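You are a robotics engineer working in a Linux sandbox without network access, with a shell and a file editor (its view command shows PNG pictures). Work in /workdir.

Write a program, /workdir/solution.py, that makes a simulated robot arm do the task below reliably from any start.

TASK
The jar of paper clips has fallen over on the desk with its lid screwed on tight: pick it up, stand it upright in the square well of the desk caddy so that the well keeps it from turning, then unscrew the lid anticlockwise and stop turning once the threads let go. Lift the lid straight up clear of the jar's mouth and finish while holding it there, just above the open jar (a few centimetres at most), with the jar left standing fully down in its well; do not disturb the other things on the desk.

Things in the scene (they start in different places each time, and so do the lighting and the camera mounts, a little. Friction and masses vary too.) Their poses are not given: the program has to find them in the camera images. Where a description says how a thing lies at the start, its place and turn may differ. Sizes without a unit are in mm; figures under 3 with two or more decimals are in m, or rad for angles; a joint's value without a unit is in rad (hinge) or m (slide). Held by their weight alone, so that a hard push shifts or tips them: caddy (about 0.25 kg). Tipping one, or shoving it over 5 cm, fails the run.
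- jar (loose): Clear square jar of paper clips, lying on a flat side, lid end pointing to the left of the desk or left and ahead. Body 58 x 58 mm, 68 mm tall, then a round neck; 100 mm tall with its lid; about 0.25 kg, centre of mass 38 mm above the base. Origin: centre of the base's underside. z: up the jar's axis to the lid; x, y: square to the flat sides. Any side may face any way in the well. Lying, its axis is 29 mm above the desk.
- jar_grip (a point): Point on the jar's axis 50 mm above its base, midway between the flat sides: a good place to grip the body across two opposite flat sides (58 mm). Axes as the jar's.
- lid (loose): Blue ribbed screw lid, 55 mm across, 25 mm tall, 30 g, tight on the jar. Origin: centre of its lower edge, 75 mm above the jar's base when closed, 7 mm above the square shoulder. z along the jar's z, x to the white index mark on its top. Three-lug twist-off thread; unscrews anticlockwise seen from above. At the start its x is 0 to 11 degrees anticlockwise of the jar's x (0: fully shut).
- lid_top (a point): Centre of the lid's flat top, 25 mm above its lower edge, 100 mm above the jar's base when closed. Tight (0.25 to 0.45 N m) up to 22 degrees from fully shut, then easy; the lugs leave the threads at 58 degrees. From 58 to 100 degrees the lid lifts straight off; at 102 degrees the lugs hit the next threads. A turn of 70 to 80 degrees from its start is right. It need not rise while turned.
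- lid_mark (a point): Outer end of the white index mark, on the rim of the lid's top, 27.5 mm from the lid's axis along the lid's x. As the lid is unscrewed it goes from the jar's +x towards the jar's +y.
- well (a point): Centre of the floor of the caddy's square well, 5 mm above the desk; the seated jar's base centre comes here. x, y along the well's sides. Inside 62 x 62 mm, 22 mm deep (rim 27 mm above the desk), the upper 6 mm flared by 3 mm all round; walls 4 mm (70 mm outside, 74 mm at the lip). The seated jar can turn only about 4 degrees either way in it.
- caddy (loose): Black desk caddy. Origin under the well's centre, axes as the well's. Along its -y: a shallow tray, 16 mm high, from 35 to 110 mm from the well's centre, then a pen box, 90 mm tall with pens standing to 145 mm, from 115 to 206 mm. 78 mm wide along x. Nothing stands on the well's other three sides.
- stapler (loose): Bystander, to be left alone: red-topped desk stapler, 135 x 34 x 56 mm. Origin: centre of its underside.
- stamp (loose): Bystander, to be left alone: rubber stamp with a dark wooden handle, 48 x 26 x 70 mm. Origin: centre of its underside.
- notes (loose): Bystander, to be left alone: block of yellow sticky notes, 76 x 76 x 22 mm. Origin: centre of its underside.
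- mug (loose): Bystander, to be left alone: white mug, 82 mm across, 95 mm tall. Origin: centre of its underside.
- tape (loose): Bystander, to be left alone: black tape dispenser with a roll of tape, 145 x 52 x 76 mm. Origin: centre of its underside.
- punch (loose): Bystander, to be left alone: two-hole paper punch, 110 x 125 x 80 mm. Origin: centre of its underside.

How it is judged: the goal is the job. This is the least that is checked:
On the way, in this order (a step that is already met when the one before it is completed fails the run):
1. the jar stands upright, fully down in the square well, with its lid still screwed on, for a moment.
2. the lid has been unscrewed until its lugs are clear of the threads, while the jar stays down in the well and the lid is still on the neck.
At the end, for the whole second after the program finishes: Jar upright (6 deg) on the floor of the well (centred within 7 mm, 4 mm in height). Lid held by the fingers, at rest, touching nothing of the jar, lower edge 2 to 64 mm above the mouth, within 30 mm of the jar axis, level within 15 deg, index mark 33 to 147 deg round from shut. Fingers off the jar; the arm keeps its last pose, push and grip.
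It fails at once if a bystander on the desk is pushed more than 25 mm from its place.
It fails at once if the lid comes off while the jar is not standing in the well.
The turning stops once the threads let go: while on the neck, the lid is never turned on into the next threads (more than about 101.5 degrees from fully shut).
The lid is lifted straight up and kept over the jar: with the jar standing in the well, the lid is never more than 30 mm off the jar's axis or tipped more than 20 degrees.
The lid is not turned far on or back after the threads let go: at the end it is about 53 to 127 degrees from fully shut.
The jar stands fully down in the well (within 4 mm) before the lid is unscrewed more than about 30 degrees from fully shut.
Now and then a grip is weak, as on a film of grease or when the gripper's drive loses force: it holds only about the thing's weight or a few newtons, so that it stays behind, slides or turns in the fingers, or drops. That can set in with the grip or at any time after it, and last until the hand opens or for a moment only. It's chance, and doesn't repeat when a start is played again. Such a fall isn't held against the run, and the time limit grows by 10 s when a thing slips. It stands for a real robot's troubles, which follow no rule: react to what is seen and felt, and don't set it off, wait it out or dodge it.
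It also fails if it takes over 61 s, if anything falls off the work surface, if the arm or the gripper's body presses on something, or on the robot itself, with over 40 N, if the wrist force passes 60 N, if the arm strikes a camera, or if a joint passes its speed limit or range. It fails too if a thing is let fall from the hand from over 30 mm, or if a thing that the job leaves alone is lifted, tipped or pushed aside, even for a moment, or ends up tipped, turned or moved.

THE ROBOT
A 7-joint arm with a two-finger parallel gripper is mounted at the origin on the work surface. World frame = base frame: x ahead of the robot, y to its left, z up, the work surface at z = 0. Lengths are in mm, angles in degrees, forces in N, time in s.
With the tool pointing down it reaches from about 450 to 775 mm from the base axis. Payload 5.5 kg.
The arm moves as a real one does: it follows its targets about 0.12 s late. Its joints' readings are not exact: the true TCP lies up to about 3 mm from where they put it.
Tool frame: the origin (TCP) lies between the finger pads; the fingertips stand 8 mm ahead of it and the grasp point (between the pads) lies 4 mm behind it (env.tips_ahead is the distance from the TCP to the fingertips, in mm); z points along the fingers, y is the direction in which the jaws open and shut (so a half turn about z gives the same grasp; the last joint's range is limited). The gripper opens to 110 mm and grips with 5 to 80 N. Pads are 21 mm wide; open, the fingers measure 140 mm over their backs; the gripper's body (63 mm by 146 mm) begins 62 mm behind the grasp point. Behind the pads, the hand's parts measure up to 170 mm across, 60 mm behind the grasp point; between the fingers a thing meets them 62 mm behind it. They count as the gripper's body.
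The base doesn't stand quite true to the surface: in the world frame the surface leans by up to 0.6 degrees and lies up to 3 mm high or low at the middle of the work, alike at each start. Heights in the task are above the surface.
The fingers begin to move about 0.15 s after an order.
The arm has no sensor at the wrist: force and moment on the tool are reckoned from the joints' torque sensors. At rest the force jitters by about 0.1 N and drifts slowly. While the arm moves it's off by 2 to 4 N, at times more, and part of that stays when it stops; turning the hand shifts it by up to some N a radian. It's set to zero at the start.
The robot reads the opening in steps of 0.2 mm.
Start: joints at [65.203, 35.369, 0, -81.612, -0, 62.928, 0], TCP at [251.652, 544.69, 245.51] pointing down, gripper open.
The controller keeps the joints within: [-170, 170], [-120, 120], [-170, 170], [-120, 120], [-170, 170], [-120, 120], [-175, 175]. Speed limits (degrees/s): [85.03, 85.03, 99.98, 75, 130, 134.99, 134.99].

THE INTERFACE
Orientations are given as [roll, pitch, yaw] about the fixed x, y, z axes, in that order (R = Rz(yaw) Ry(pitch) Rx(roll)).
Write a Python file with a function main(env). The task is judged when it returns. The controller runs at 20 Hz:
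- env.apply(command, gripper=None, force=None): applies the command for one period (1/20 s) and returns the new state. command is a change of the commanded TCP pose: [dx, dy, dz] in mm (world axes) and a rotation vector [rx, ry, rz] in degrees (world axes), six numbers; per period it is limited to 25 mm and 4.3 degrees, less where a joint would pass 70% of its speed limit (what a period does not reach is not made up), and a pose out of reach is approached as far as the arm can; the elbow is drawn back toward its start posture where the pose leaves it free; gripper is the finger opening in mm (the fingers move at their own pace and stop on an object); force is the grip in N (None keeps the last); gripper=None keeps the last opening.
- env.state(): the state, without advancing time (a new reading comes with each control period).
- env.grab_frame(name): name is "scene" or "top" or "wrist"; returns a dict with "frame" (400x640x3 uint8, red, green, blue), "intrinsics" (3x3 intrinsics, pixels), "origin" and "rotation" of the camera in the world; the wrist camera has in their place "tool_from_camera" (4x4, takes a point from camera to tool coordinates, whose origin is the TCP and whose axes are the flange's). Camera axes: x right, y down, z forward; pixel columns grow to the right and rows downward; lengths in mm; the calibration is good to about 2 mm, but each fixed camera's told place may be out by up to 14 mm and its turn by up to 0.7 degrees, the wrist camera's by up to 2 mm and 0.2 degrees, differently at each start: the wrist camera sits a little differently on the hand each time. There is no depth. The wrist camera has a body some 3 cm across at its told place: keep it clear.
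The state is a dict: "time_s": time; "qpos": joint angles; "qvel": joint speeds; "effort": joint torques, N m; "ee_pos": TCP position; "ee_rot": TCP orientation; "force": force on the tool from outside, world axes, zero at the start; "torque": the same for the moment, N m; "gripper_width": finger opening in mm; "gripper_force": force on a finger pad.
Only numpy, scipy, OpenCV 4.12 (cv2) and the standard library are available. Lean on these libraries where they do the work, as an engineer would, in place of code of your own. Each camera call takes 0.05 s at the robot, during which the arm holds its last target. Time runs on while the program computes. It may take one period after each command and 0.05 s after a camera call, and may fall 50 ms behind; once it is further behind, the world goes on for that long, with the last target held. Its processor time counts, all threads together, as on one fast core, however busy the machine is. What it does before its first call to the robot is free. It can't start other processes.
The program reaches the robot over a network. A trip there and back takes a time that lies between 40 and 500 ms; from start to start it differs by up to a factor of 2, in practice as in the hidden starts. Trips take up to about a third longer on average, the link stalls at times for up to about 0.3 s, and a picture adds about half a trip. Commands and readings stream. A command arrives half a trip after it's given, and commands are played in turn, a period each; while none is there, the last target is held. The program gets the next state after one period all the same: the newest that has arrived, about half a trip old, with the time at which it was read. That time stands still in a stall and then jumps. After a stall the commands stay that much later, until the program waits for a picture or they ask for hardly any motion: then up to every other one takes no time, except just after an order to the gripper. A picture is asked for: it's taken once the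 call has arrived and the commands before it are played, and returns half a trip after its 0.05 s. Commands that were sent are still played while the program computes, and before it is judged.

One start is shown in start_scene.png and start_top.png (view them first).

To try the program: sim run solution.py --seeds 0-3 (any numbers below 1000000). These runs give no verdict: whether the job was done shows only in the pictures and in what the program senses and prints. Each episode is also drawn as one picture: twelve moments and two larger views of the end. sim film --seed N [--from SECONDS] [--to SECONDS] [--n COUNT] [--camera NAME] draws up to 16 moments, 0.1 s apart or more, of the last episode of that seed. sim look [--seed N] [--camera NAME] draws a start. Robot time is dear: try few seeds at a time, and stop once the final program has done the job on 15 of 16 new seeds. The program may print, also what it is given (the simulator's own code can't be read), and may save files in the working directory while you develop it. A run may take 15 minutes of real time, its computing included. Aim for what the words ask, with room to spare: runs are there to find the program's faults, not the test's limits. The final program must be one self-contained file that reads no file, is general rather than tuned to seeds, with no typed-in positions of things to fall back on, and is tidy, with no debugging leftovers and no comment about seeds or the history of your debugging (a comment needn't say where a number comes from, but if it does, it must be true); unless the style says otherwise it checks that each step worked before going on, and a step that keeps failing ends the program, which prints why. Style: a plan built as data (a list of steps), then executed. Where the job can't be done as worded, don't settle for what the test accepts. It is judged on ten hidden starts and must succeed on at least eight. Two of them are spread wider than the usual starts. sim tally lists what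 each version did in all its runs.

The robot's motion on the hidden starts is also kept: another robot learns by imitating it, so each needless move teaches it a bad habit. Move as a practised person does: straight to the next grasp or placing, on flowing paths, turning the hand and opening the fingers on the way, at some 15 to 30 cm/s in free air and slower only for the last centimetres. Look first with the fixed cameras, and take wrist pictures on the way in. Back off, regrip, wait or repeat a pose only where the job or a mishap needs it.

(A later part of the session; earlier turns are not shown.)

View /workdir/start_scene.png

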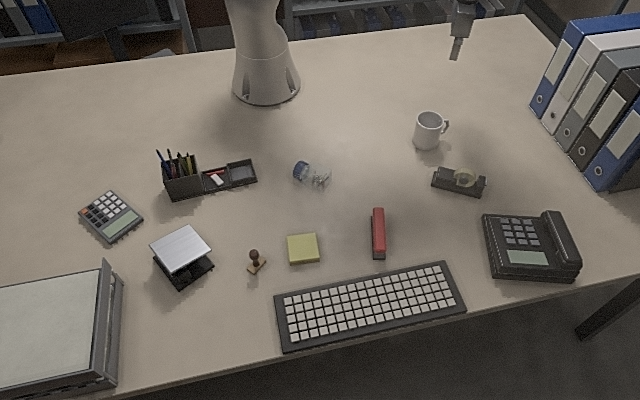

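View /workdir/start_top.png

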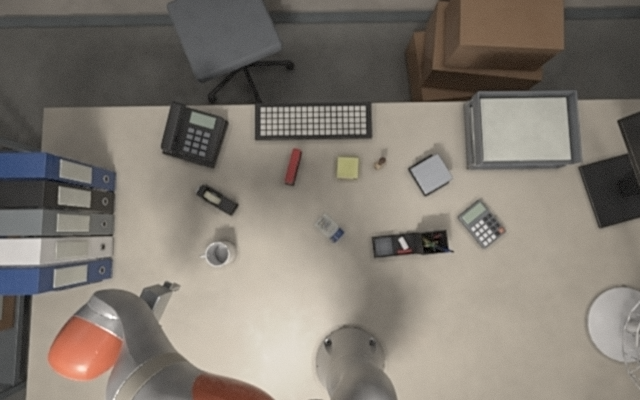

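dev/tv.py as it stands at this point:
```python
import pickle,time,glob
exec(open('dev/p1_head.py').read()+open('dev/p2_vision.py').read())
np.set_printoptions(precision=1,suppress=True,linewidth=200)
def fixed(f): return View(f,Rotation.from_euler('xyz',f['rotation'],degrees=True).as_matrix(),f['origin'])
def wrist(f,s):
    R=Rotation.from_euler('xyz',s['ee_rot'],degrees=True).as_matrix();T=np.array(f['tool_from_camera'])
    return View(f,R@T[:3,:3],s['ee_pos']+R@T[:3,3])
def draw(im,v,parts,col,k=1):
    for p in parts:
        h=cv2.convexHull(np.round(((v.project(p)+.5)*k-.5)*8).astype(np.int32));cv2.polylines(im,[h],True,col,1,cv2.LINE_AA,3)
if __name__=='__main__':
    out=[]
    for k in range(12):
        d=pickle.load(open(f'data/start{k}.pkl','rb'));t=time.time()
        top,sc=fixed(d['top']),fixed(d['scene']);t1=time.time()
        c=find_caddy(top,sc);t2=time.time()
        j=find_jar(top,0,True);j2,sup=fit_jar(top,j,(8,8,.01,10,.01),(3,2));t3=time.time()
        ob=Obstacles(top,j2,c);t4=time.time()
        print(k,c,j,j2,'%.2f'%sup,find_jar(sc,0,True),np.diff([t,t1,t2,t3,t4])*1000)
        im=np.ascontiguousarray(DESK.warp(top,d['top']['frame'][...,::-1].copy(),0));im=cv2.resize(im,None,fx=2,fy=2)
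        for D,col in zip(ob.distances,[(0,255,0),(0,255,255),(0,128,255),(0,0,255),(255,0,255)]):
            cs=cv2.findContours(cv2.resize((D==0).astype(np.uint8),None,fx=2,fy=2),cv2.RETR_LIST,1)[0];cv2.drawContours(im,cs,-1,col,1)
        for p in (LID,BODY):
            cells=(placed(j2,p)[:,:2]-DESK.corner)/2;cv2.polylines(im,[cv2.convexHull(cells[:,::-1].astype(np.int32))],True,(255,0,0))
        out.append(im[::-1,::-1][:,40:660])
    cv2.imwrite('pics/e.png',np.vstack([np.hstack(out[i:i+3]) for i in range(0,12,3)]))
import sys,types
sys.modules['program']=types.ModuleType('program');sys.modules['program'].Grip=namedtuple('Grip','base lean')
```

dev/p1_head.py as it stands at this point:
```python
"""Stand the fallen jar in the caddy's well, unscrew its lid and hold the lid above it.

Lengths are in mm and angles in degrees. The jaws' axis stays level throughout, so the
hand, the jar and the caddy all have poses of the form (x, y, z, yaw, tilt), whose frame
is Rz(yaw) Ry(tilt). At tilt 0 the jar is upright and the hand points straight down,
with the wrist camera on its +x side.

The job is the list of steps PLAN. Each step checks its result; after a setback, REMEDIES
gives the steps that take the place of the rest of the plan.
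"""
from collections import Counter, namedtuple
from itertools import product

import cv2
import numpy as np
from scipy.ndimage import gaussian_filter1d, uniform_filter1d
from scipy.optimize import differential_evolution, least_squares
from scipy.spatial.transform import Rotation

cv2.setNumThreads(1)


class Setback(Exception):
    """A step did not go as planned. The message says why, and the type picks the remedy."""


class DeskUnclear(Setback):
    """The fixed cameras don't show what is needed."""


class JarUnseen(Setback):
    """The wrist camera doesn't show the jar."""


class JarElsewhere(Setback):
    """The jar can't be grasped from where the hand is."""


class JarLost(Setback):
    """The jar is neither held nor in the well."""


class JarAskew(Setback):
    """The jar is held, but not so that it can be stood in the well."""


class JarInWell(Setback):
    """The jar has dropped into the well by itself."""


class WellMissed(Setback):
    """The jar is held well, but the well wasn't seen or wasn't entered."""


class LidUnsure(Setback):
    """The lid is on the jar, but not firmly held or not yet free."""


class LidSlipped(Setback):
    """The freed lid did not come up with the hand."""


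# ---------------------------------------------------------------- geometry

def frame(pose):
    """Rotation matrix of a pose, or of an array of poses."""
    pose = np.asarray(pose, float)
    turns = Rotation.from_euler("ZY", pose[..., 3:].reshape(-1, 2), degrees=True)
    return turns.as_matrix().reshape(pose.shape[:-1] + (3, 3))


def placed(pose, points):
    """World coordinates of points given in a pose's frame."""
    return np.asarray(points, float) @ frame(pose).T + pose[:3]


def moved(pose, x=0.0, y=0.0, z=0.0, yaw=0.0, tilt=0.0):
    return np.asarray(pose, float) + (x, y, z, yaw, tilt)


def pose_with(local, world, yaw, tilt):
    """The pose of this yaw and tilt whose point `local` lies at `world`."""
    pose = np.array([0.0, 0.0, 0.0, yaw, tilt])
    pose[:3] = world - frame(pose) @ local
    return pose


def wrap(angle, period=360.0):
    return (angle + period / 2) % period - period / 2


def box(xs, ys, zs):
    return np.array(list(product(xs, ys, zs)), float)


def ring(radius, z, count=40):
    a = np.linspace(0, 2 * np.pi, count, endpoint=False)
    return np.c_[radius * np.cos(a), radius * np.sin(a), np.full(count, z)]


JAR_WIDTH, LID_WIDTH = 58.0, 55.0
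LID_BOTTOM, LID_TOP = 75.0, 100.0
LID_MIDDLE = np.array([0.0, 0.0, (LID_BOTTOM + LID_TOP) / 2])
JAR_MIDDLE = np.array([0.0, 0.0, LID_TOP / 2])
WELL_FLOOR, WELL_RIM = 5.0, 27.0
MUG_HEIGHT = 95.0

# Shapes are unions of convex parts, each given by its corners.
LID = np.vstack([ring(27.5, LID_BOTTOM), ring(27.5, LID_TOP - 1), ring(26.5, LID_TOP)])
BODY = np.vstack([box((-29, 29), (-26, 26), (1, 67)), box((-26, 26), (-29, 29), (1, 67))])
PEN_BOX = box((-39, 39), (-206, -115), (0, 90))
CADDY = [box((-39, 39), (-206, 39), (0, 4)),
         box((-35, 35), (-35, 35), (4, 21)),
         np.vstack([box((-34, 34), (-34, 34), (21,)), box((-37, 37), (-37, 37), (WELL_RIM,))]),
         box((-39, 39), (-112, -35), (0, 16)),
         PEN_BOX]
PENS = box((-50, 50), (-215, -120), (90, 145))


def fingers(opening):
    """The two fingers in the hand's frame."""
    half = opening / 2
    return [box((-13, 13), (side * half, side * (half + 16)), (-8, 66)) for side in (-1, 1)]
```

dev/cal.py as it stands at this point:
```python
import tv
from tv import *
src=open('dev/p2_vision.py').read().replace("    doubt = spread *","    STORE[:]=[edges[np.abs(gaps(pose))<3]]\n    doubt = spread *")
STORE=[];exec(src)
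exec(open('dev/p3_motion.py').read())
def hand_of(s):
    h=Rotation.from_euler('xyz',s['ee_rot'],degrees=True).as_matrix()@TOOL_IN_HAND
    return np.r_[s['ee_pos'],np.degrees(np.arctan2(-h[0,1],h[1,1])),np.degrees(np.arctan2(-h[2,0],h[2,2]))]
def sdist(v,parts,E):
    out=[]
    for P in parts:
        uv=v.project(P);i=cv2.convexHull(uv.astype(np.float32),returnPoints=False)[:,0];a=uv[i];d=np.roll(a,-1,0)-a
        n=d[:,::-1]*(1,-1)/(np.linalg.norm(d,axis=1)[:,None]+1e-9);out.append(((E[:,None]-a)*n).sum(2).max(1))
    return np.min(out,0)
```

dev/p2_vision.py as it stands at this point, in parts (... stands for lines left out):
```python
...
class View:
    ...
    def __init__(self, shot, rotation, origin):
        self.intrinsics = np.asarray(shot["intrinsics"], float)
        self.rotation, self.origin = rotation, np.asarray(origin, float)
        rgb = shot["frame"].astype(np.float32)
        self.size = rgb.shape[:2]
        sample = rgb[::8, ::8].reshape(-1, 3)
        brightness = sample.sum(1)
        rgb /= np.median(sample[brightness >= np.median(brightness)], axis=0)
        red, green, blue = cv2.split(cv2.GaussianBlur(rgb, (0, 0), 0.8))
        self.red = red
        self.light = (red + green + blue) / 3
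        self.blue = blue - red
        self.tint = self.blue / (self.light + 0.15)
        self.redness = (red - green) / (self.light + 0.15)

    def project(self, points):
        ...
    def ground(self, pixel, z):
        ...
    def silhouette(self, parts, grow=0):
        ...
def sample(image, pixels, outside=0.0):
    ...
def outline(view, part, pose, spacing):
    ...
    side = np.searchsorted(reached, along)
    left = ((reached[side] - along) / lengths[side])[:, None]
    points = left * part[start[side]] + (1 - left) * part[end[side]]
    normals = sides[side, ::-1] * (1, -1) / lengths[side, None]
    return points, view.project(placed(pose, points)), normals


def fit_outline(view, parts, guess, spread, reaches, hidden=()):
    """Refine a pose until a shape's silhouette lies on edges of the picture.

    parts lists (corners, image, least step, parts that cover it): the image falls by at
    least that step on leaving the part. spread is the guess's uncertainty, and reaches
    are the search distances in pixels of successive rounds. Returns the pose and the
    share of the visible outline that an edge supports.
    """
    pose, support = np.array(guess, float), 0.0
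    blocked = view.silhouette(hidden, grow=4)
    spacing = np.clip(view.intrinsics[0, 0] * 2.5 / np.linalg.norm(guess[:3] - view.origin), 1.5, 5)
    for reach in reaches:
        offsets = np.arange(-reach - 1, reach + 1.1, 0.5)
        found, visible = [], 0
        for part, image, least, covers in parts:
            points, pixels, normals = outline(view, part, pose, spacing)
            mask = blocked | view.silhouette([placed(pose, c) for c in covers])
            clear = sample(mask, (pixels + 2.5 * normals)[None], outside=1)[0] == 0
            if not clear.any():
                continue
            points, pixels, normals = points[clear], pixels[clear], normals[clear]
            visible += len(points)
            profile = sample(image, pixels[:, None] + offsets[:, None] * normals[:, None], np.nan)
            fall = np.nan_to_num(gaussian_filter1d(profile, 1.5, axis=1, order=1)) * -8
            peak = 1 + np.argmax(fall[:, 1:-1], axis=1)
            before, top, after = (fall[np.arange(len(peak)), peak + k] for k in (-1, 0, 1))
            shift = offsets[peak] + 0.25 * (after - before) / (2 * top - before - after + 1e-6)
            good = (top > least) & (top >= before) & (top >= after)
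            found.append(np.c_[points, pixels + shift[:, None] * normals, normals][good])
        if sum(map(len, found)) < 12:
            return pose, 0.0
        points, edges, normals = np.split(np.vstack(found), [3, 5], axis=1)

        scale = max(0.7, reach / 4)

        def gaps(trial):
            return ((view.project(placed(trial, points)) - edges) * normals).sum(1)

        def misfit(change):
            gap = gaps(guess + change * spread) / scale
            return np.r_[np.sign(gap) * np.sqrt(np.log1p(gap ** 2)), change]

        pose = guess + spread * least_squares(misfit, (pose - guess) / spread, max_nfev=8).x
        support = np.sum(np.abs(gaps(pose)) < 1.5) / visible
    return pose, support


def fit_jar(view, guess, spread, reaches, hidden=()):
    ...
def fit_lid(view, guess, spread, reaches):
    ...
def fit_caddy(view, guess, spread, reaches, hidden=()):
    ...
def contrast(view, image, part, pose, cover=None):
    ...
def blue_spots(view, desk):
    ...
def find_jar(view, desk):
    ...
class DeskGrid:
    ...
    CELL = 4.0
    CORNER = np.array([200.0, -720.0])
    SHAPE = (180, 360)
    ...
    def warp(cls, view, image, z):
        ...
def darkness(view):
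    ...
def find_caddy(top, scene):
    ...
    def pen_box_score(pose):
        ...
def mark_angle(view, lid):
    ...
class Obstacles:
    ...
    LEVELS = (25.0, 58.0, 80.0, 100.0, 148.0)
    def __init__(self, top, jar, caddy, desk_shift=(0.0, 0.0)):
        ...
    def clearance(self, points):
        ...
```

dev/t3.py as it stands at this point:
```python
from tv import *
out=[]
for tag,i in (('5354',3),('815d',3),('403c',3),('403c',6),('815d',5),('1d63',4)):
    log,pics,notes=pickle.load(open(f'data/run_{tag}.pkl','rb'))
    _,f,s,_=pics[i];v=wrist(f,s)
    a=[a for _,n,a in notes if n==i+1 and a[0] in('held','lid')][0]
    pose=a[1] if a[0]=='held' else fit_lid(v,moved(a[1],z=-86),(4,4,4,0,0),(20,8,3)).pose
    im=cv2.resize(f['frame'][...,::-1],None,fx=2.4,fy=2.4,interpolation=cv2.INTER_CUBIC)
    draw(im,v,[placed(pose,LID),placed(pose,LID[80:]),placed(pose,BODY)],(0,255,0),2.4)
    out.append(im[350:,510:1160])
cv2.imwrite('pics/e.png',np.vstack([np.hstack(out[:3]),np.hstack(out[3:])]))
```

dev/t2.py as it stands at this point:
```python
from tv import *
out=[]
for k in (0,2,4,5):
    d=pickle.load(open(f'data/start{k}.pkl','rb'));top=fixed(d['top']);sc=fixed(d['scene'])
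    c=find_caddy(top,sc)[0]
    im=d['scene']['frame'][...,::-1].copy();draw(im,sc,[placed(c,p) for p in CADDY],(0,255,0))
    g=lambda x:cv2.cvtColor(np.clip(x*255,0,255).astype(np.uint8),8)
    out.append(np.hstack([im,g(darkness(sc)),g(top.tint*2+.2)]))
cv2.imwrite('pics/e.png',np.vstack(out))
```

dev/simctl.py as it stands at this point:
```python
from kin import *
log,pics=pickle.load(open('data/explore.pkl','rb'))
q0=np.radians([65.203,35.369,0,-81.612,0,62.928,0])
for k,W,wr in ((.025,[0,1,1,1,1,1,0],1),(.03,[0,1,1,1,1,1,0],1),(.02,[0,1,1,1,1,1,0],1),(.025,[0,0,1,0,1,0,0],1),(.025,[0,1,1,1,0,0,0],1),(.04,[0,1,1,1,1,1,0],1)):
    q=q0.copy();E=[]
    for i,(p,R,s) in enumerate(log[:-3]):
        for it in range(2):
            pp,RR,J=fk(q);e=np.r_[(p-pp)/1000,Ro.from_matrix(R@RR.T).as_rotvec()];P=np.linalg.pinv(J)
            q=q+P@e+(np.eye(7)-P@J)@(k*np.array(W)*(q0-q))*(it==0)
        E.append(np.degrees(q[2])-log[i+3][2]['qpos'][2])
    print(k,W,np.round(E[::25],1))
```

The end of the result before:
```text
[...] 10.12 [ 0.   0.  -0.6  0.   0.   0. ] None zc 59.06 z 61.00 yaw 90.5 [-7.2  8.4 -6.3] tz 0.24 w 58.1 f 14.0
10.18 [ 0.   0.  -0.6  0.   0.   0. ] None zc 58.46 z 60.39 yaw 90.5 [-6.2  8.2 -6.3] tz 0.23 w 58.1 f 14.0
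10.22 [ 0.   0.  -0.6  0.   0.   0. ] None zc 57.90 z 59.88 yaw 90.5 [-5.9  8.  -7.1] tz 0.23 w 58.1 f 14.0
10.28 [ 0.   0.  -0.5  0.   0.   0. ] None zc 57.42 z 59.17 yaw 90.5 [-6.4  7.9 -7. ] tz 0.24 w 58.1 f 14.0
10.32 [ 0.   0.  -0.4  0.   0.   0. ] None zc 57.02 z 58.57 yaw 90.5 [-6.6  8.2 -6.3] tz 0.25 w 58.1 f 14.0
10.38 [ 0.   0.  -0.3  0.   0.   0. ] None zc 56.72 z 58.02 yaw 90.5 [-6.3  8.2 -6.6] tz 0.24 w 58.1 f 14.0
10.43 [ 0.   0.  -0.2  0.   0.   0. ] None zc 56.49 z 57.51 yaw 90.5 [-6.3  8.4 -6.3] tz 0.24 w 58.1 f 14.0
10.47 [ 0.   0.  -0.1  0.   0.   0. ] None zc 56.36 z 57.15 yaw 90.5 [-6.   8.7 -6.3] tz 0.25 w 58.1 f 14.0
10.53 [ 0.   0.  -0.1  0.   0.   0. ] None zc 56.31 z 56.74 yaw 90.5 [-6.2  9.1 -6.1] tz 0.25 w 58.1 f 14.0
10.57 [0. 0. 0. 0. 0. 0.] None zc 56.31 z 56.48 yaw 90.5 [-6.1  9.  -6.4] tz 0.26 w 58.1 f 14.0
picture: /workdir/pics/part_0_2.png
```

```bash
cd /workdir; python3 - <<'E'
s=open('dev/p1_head.py').read()
a=s.index("LID = np.vstack");b=s.index("PENS =")
s=s[:a]+'''LID = np.vstack([ring(27.5, LID_BOTTOM), ring(27.5, LID_TOP - 1.6), ring(25.2, LID_TOP)])
BODY = np.vstack([box((-29, 29), (-26, 26), (1, 67)), box((-26, 26), (-29, 29), (1, 67))])
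PEN_BOX = box((-39.2, 39.2), (-206, -115), (0, 90))
CADDY = [box((-39.2, 39.2), (-206, 39.2), (0, WELL_FLOOR)),
         box((-35, 35), (-35, 35), (WELL_FLOOR, 21)),
         np.vstack([box((-34, 34), (-34, 34), (21,)), box((-37.4, 37.4), (-37.4, 37.4), (WELL_RIM,))]),
         box((-39.3, 39.3), (-112, -35), (0, 16)),
         PEN_BOX]
'''+s[b:]
open('dev/p1_head.py','w').write(s)
s=open('dev/p2_vision.py').read()
a=s.index("def fit_outline");b=s.index("def search_lid")
s=s[:a]+'''def best_overlay(image, pixels, normals, span):
    """Shift an outline by up to `span` pixels, and scale it a little, onto the most edges."""
    shifts = np.array(list(product(np.arange(-span, span + 1, 2.0), repeat=2)))[:, None]
    middle = pixels.mean(0)
    trials = np.concatenate([middle + scale * (pixels - middle) + shifts for scale in (0.97, 1.0, 1.03)])
    probes, reach = trials[:, ::2], 2.5 * normals[::2]
    fall = sample(image, probes - reach, np.nan) - sample(image, probes + reach, np.nan)
    return trials[np.nan_to_num(fall).clip(0, 0.45).sum(1).argmax()]


def find_edges(image, pixels, normals, reach, least):
    """The steepest fall along each normal, and whether it is steep enough to count."""
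    offsets = np.arange(-reach - 1, reach + 1.1, 0.5)
    profile = sample(image, pixels[:, None] + offsets[:, None] * normals[:, None], np.nan)
    fall = np.nan_to_num(gaussian_filter1d(profile, 1.5, axis=1, order=1)) * -8
    peak = 1 + np.argmax(fall[:, 1:-1], axis=1)
    before, top, after = (fall[np.arange(len(peak)), peak + k] for k in (-1, 0, 1))
    shift = offsets[peak] + 0.25 * (after - before) / (2 * top - before - after + 1e-6)
    return pixels + shift[:, None] * normals, (top > least) & (top >= before) & (top >= after)


def fit_outline(view, shapes, guess, spread, reaches, hidden=(), span=0):
    """Refine a pose until silhouettes lie on edges of the picture.

    shapes lists (parts, image, least fall of the image on leaving them). spread is the
    guess's uncertainty, reaches are the search distances in pixels of successive rounds,
    and span is how far off the outline may be before the first.
    """
    pose, spread = np.array(guess, float), np.array(spread, float) + 0.01
    blocked = view.silhouette(hidden, grow=4)
    spacing = np.clip(view.intrinsics[0, 0] * 2.5 / np.linalg.norm(guess[:3] - view.origin), 1.5, 5)
    for reach in reaches:
        found, visible, mask = [], 0, blocked.copy()
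        for parts, image, least in shapes:
            points, pixels, normals = map(np.vstack, zip(*(outline(view, part, pose, spacing) for part in parts)))
            mask |= view.silhouette([placed(pose, part) for part in parts])
            clear = sample(mask, (pixels + 2.5 * normals)[None], outside=1)[0] == 0
            if not clear.any():
                continue
            points, pixels, normals = points[clear], pixels[clear], normals[clear]
            if span:
                pixels = best_overlay(image, pixels, normals, span)
            edges, good = find_edges(image, pixels, normals, reach, least)
            found.append(np.c_[points, edges, normals][good])
            visible += len(points)
        if sum(map(len, found)) < 12:
            return Fit(pose, 0.0, np.inf)
        points, edges, normals = np.split(np.vstack(found), [3, 5], axis=1)
        scale = 3.0 if span else max(0.7, reach / 4)

        def gaps(trial):
            return ((view.project(placed(trial, points)) - edges) * normals).sum(1)

        def misfit(change):
            gap = gaps(guess + change * spread) / scale
            return np.r_[np.sign(gap) * np.sqrt(np.log1p(gap ** 2)), change]

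        result = least_squares(misfit, (pose - guess) / spread, max_nfev=10)
        pose, span = guess + spread * result.x, 0
    doubt = spread * np.sqrt(np.diag(np.linalg.pinv(result.jac.T @ result.jac)))
    return Fit(pose, np.sum(np.abs(gaps(pose)) < 0.5 * spacing) / visible, doubt[:2].max())


def fit_jar(view, guess, spread, reaches, hidden=()):
    return fit_outline(view, [([LID], view.blue, 0.06), ([BODY], view.tint, 0.012)], guess, spread, reaches, hidden)


def fit_lid(view, guess, spread, span=0):
    return fit_outline(view, [([LID], view.lid, 0.1)], guess, spread, (4, 3, 2), span=span)


def fit_caddy(view, guess, spread, span, hidden):
    hidden = [*hidden, placed(guess, PENS)]
    return fit_outline(view, [(CADDY, -view.light, 0.15)], guess, spread, (6, 4, 2), hidden, span)


'''+s[b:]
s=s.replace("min(reach[4], 15)), (8, 5, 3))","min(reach[4], 15)), span=8)")
s=s.replace("fit_caddy(top, guess, (5, 5, 0, 4, 0), (4, 3)).pose","fit_outline(top, [(CADDY, top.dark, 0.12)], guess, (5, 5, 0, 4, 0), (4, 3), [placed(guess, PENS)]).pose")
s=s.replace('''        self.tint = (blue - red) / (self.light + 0.15)
''','''        self.blue = blue - red
        self.tint = self.blue / (self.light + 0.15)
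''')
open('dev/p2_vision.py','w').write(s)
E
cat > dev/ev.py <<'E'
from cal import *
import sys
tags=sys.argv[1:] or ('4ed0','5354','815d','403c','548a','2a81','1d63')
rng=np.random.default_rng(0);ims=[]
for tag in tags:
    log,pics,notes=pickle.load(open(f'data/run_{tag}.pkl','rb'))
    lean=[a for _,n,a in notes if a[0]=='route'][1][1][0]
    for i in range(2,len(pics)):
        n,f,s,_=pics[i]
        if n!='wrist':continue
        v=wrist(f,s);h=hand_of(s);N={a[0]:a for _,n,a in notes[::-1] if n==i+1};c=None
        if 'lid' in N: j=moved(h,z=-86);k='grip';c=N['lid'][4].copy();c[2]=3
        elif i==2: 
            f=fit_jar(v,find_jar(v,0),(6,6,3,8,0),(10,5,3));print(tag,'look',f.pose,'%.2f'%f.support);continue
        elif i==3: j=Grip.intended(lean).jar(h);k='held%d'%lean;c=N['caddy'][1]
        else: continue
        t=time.time();f=fit_lid(v,j,(4,4,4,0,0),18);t1=time.time();fr=fit_lid(v,f.pose,(30,30,30,0,15))
        alt=np.std([fit_lid(v,j+np.r_[rng.uniform(-2.5,2.5,3),0,0],(4,4,4,0,0),18).pose[:3] for _ in range(5)],0).max()
        hid=[placed(f.pose,LID),placed(f.pose,BODY)]+[placed(h,x) for x in fingers(58)]
        t2=time.time();cf=fit_caddy(v,c,(10,10,3,4,0) if i==3 else (3,3,2,5,0),24 if i==3 else 10,hid);t3=time.time()
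        print(tag,i,k,f.pose,(f.pose-j)[:3]@frame(h),'%.2f'%f.support,'sd %.1f tilt %.1f'%(alt,fr.pose[4]-j[4]),'|',cf.pose,'%.2f %.2f'%cf[1:],'ms %d %d'%((t1-t)*1e3,(t3-t2)*1e3),mark_angle(v,f.pose)-h[3] if k=='grip' else '')
        if k=='grip':
            im=pics[i][1]['frame'][...,::-1].copy();draw(im,v,[placed(f.pose,LID),placed(f.pose,LID[80:])],(0,255,0));ims.append(cv2.resize(im[180:,220:460],None,fx=2,fy=2))
ims=ims[:12]
while len(ims)%4: ims.append(ims[0]*0)
cv2.imwrite('pics/e.png',np.vstack([np.hstack(ims[i:i+4]) for i in range(0,len(ims),4)]))
log,pics=pickle.load(open('data/explore.pkl','rb'))
for i in (2,3,6,7):
    v=wrist(*pics[i][:2]);h=hand_of(pics[i][1])
    print(fit_caddy(v,np.array([595.6,-183.6,3,2,0]),(10,10,3,3,0),24,[placed(h,x) for x in fingers(110)]))
E
python3 dev/ev.py
```

View /workdir/pics/e.png

```text
4ed0 look [414.  189.9  31.5 310.6  90. ] 0.91
4ed0 3 held50 [587.  -47.   84.  -89.1  27.5] [-0.9 -0.4  0. ] 0.96 sd 0.0 tilt -0.8 | [ 590.6 -189.3    3.4    0.2   -0. ] 0.98 0.10 ms 14 20 
4ed0 4 grip [ 590.9 -190.3    8.7  -89.8   -0. ] [ 1.2 -0.1 -1. ] 0.78 sd 0.1 tilt -1.0 | [ 591.3 -188.7    3.    -0.2   -0. ] 0.99 3.01 ms 13 8 180.76936770143655
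4ed0 5 grip [ 592.1 -189.7    6.9   -7.7   -0.1] [ 0.5 -0.2 -1.7] 0.91 sd 0.0 tilt -2.0 | [ 590.7 -189.2    2.7    0.4   -0. ] 0.98 0.08 ms 13 11 180.6538992844583
4ed0 6 grip [ 591.2 -189.4   47.8   -7.5   -0. ] [ 0.3 -0.2 -1.9] 0.88 sd 0.0 tilt -1.7 | [ 591.  -189.2    2.8    0.2   -0. ] 0.98 0.08 ms 12 13 180.5227534006447
5354 look [505.8 217.7  30.9 164.   90. ] 0.95
5354 3 held75 [ 514.   213.1   57.3 -107.4   41.3] [ 0.9 -1.6 -0.1] 0.99 sd 0.0 tilt -0.2 | [457.6  35.1   2.8 -17.7  -0. ] 0.98 0.15 ms 15 14 
5354 6 grip [ 459.2   38.1    9.8 -107.8    0. ] [ 2.1 -0.7  1.1] 0.80 sd 0.0 tilt -0.9 | [461.4  39.3   3.3 -18.1  -0. ] 0.98 2.86 ms 14 9 181.79444544075113
5354 7 grip [ 459.3   38.3    9.4 -107.8    0. ] [ 1.9 -0.7  0.6] 0.79 sd 0.0 tilt -0.8 | [461.4  39.3   3.3 -18.1  -0. ] 0.98 2.86 ms 15 9 180.7935721580934
5354 8 grip [461.4  38.5   9.  -24.1   0. ] [ 1.4 -0.8  0.2] 0.88 sd 0.1 tilt -3.4 | [460.7  37.9   3.  -17.6   0. ] 0.97 0.08 ms 13 11 179.05273213658907
815d look [468.1 315.5  31.5 174.3  90. ] 0.85
815d 3 held65 [583.9 -44.1  67.  -87.7  35.8] [0.2 1.  1.2] 0.98 sd 0.0 tilt -1.8 | [ 591.9 -221.9    2.4    0.7   -0. ] 0.98 0.14 ms 14 14 
815d 5 grip [ 593.4 -219.5    7.3  -89.3   -0. ] [-2.3  1.4  1.5] 0.70 sd 0.0 tilt 1.5 | [ 593.  -220.8    2.7    0.9    0. ] 0.98 3.01 ms 12 10 181.3003453431645
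815d 9 grip [ 594.2 -216.     7.2  -89.2   -0. ] [-7.   1.4  0.9] 0.71 sd 4.4 tilt 14.8 | [ 594.1 -220.4    2.7    0.8   -0. ] 0.93 3.01 ms 13 10 185.23609714230247
815d 15 grip [ 598.  -217.7    7.5  -89.9   -0. ] [-1.4  1.4  0.2] 0.77 sd 0.0 tilt 2.0 | [ 596.8 -217.9    2.7   -0.1   -0. ] 0.96 3.01 ms 13 10 181.9425050609105
815d 19 grip [ 598.5 -215.1    7.3  -90.3   -0. ] [-5.6  1.4  1.6] 0.72 sd 1.9 tilt 14.6 | [ 598.8 -218.     2.8   -0.7   -0. ] 0.97 3.01 ms 13 9 184.32503348923635
403c look [503.6 141.6  29.1 295.7  90. ] 0.89
403c 3 held55 [455.6  96.8  74.4 -94.1  30.3] [-1.  -1.   2.6] 0.95 sd 0.1 tilt 1.3 | [441.6 -73.4   2.9  -4.2  -0. ] 0.97 0.13 ms 15 18 
548a look [541.3  26.3  28.4 110.1  90. ] 0.90
548a 3 held50 [ 618.3  -27.1   76.7 -170.    27.5] [-0.6 -0.6  1.9] 0.99 sd 0.0 tilt 1.0 | [471.3 -54.3 -14.7  10.5  -0. ] 0.40 0.26 ms 15 27 
2a81 look [431.2 372.6  29.3 287.3  90. ] 0.86
2a81 3 held50 [571.8  75.3  76.8 -99.2  27.5] [-0.7 -0.1  0.7] 0.98 sd 0.0 tilt -1.1 | [548.8 -84.1   2.4  -9.6  -0. ] 0.95 0.11 ms 14 15 
2a81 5 grip [548.8 -82.6   7.4 -99.5   0. ] [-1.3 -0.5  1.2] 0.71 sd 0.0 tilt 1.0 | [549.8 -84.8   1.5  -9.8  -0. ] 0.98 2.97 ms 12 10 180.5450618632907
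2a81 9 grip [549.5 -80.4   7.5 -99.5   0. ] [-3.5 -0.5  1.9] 0.79 sd 0.0 tilt 10.6 | [549.4 -82.7   1.6  -9.7  -0. ] 0.99 2.97 ms 13 10 180.53753208433375
2a81 11 grip [548.9 -80.3   7.4 -99.5  -0. ] [ 0.8 -0.5  2.1] 0.76 sd 0.0 tilt 0.0 | [549.4 -82.7   1.6  -9.7  -0. ] 0.97 2.97 ms 14 9 180.53700660408708
Traceback (most recent call last):
  File "/workdir/dev/ev.py", line 21, in <module>
    print(tag,i,k,f.pose,(f.pose-j)[:3]@frame(h),'%.2f'%f.support,'sd %.1f tilt %.1f'%(alt,fr.pose[4]-j[4]),'|',cf.pose,'%.2f %.2f'%cf[1:],'ms %d %d'%((t1-t)*1e3,(t3-t2)*1e3),mark_angle(v,f.pose)-h[3] if k=='grip' else '')
                                                                                                                                                                               ~~~~~~~~~~^^^^^^^^^^
  File "<string>", line 300, in mark_angle
tv.LidUnsure: the lid's mark is not to be seen
```

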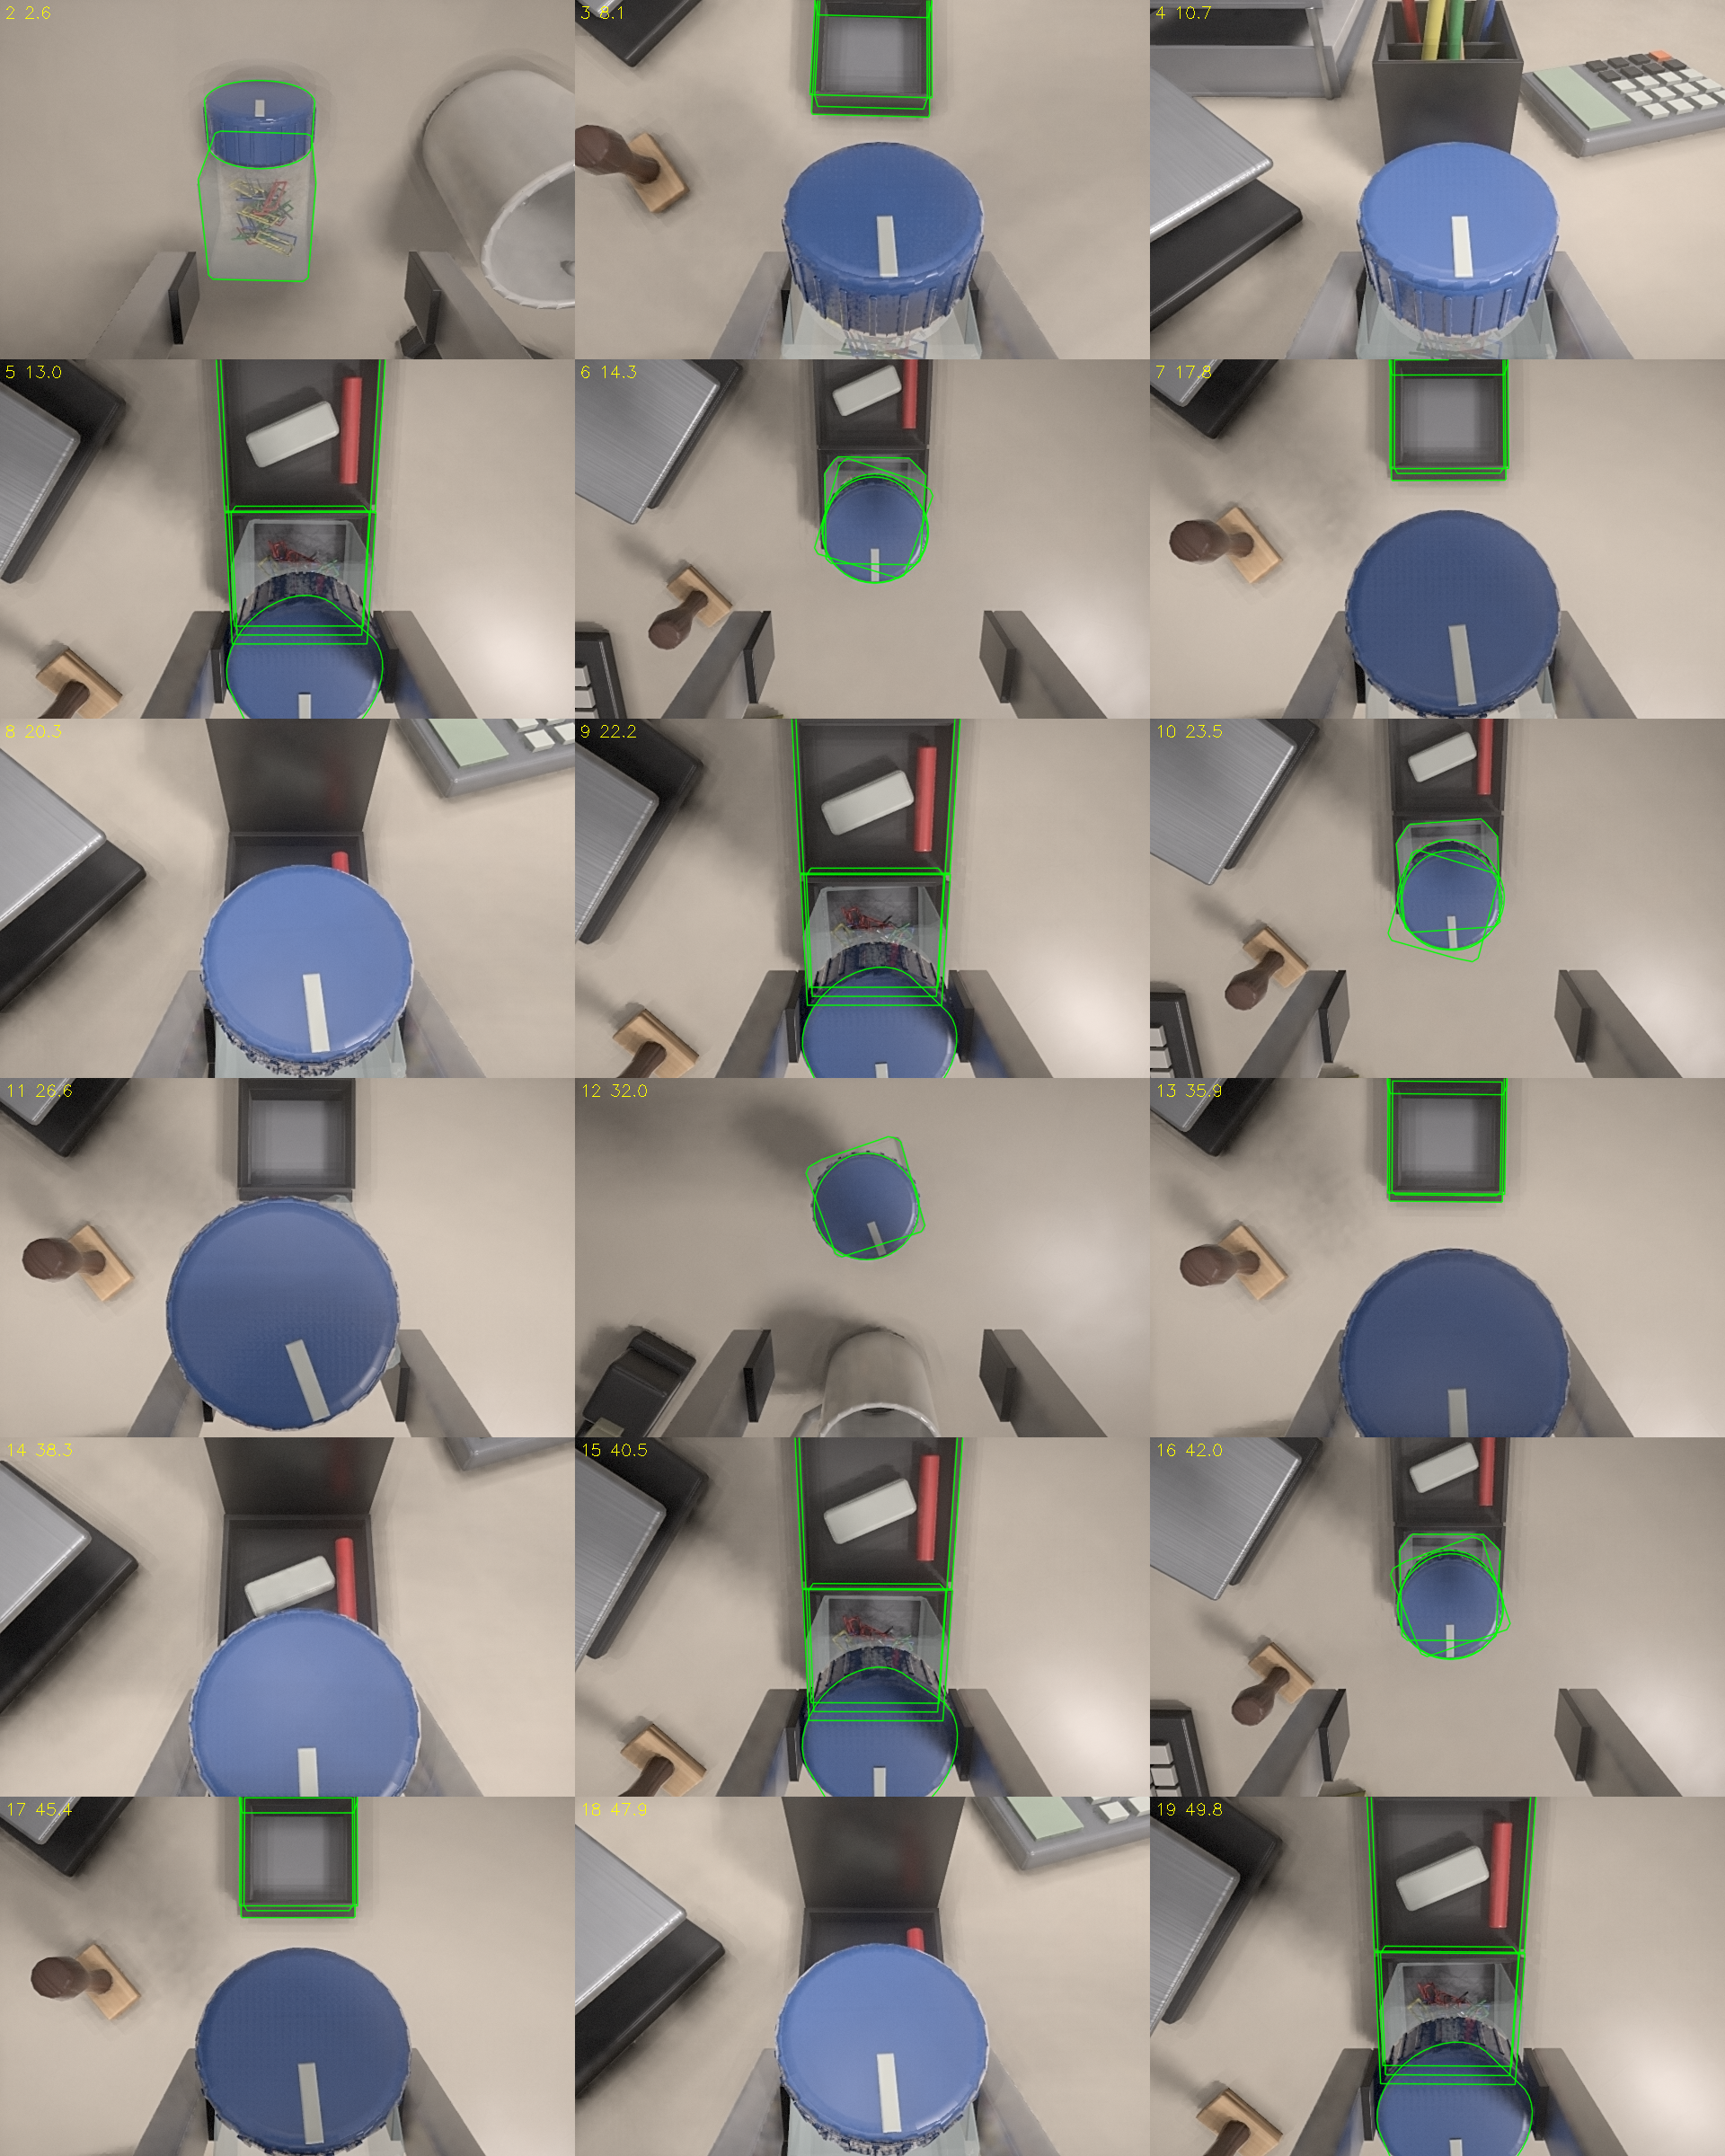

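```bash
cd /workdir; sed -i "s/,mark_angle(v,f.pose)-h\[3\] if k=='grip' else '')/,mk(v,f.pose)-h[3] if k=='grip' else '')/; s/^rng=/def mk(v,p):\n    try: return mark_angle(v,p)\n    except Setback: return np.nan\nrng=/" dev/ev.py; python3 dev/ev.py | tail -8
cat > dev/t3.py <<'E'
from cal import *
out=[]
for tag,i,c in (('548a',3,[463.4,-54.9,3,10,0]),('1d63',3,[417.2,-90.7,3,11.5,0])):
    log,pics,notes=pickle.load(open(f'data/run_{tag}.pkl','rb'))
    _,f,s,_=pics[i];v=wrist(f,s);c=np.array(c)
    im=cv2.resize((255*(f['frame'][...,::-1]/255)**.7).astype(np.uint8),None,fx=3,fy=3,interpolation=cv2.INTER_CUBIC)
    draw(im,v,[placed(c,p) for p in CADDY],(0,255,0),3)
    print(fit_caddy(v,c,(10,10,3,4,0),24,[]))
    for e in STORE[0]: cv2.circle(im,tuple(np.int32(e*3+1)),3,(0,0,255),-1)
    out.append(im[:560,:1400])
cv2.imwrite('pics/f.png',np.vstack(out))
E
python3 dev/t3.py
```

View /workdir/pics/f.png

View /workdir/pics/e.png

```text
2a81 16 grip [545.  -93.9   9.7 -99.2   0. ] [ 7.7 -1.5  2.3] 0.28 sd 1.9 tilt -14.2 | [554.8 -88.1   1.3 -11.5  -0. ] 0.85 2.95 ms 14 12 nan
1d63 look [438.3 194.4  32.   52.9  90. ] 0.87
1d63 3 held50 [ 567.2  -48.4   77.7 -167.1   27.5] [-1.4 -1.4 -0.4] 0.94 sd 0.0 tilt -0.8 | [417.2 -90.8   5.   11.5   0. ] 0.72 0.49 ms 14 22 
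1d63 4 grip [ 420.5  -89.     9.  -168.6   -0. ] [-3.4 -0.6  3.1] 0.81 sd 0.1 tilt -5.4 | [418.9 -91.7   4.2  11.4  -0. ] 0.98 0.09 ms 14 14 181.64917212154486
Fit(pose=array([ 592.8, -190.5,   -1. ,    0.1,    0. ]), support=np.float64(0.9597989949748744), doubt=np.float64(0.31494687764490004))
Fit(pose=array([ 592.2, -189.5,    0.3,    0.1,    0. ]), support=np.float64(0.9757281553398058), doubt=np.float64(0.19526938886457618))
Fit(pose=array([ 591.5, -191.9,   -0.6,   -0. ,    0. ]), support=np.float64(0.9797979797979798), doubt=np.float64(0.7474454861881512))
Fit(pose=array([ 591.6, -191.2,    0.3,   -0. ,    0. ]), support=np.float64(0.9644670050761421), doubt=np.float64(0.5539366440483284))
Fit(pose=array([463.3, -59.3,   6.2,  10.7,  -0. ]), support=np.float64(0.9951219512195122), doubt=np.float64(0.460732141186563))
Fit(pose=array([416.9, -90.7,   3.5,  11.5,   0. ]), support=np.float64(0.7230046948356808), doubt=np.float64(0.36826865186222846))
```

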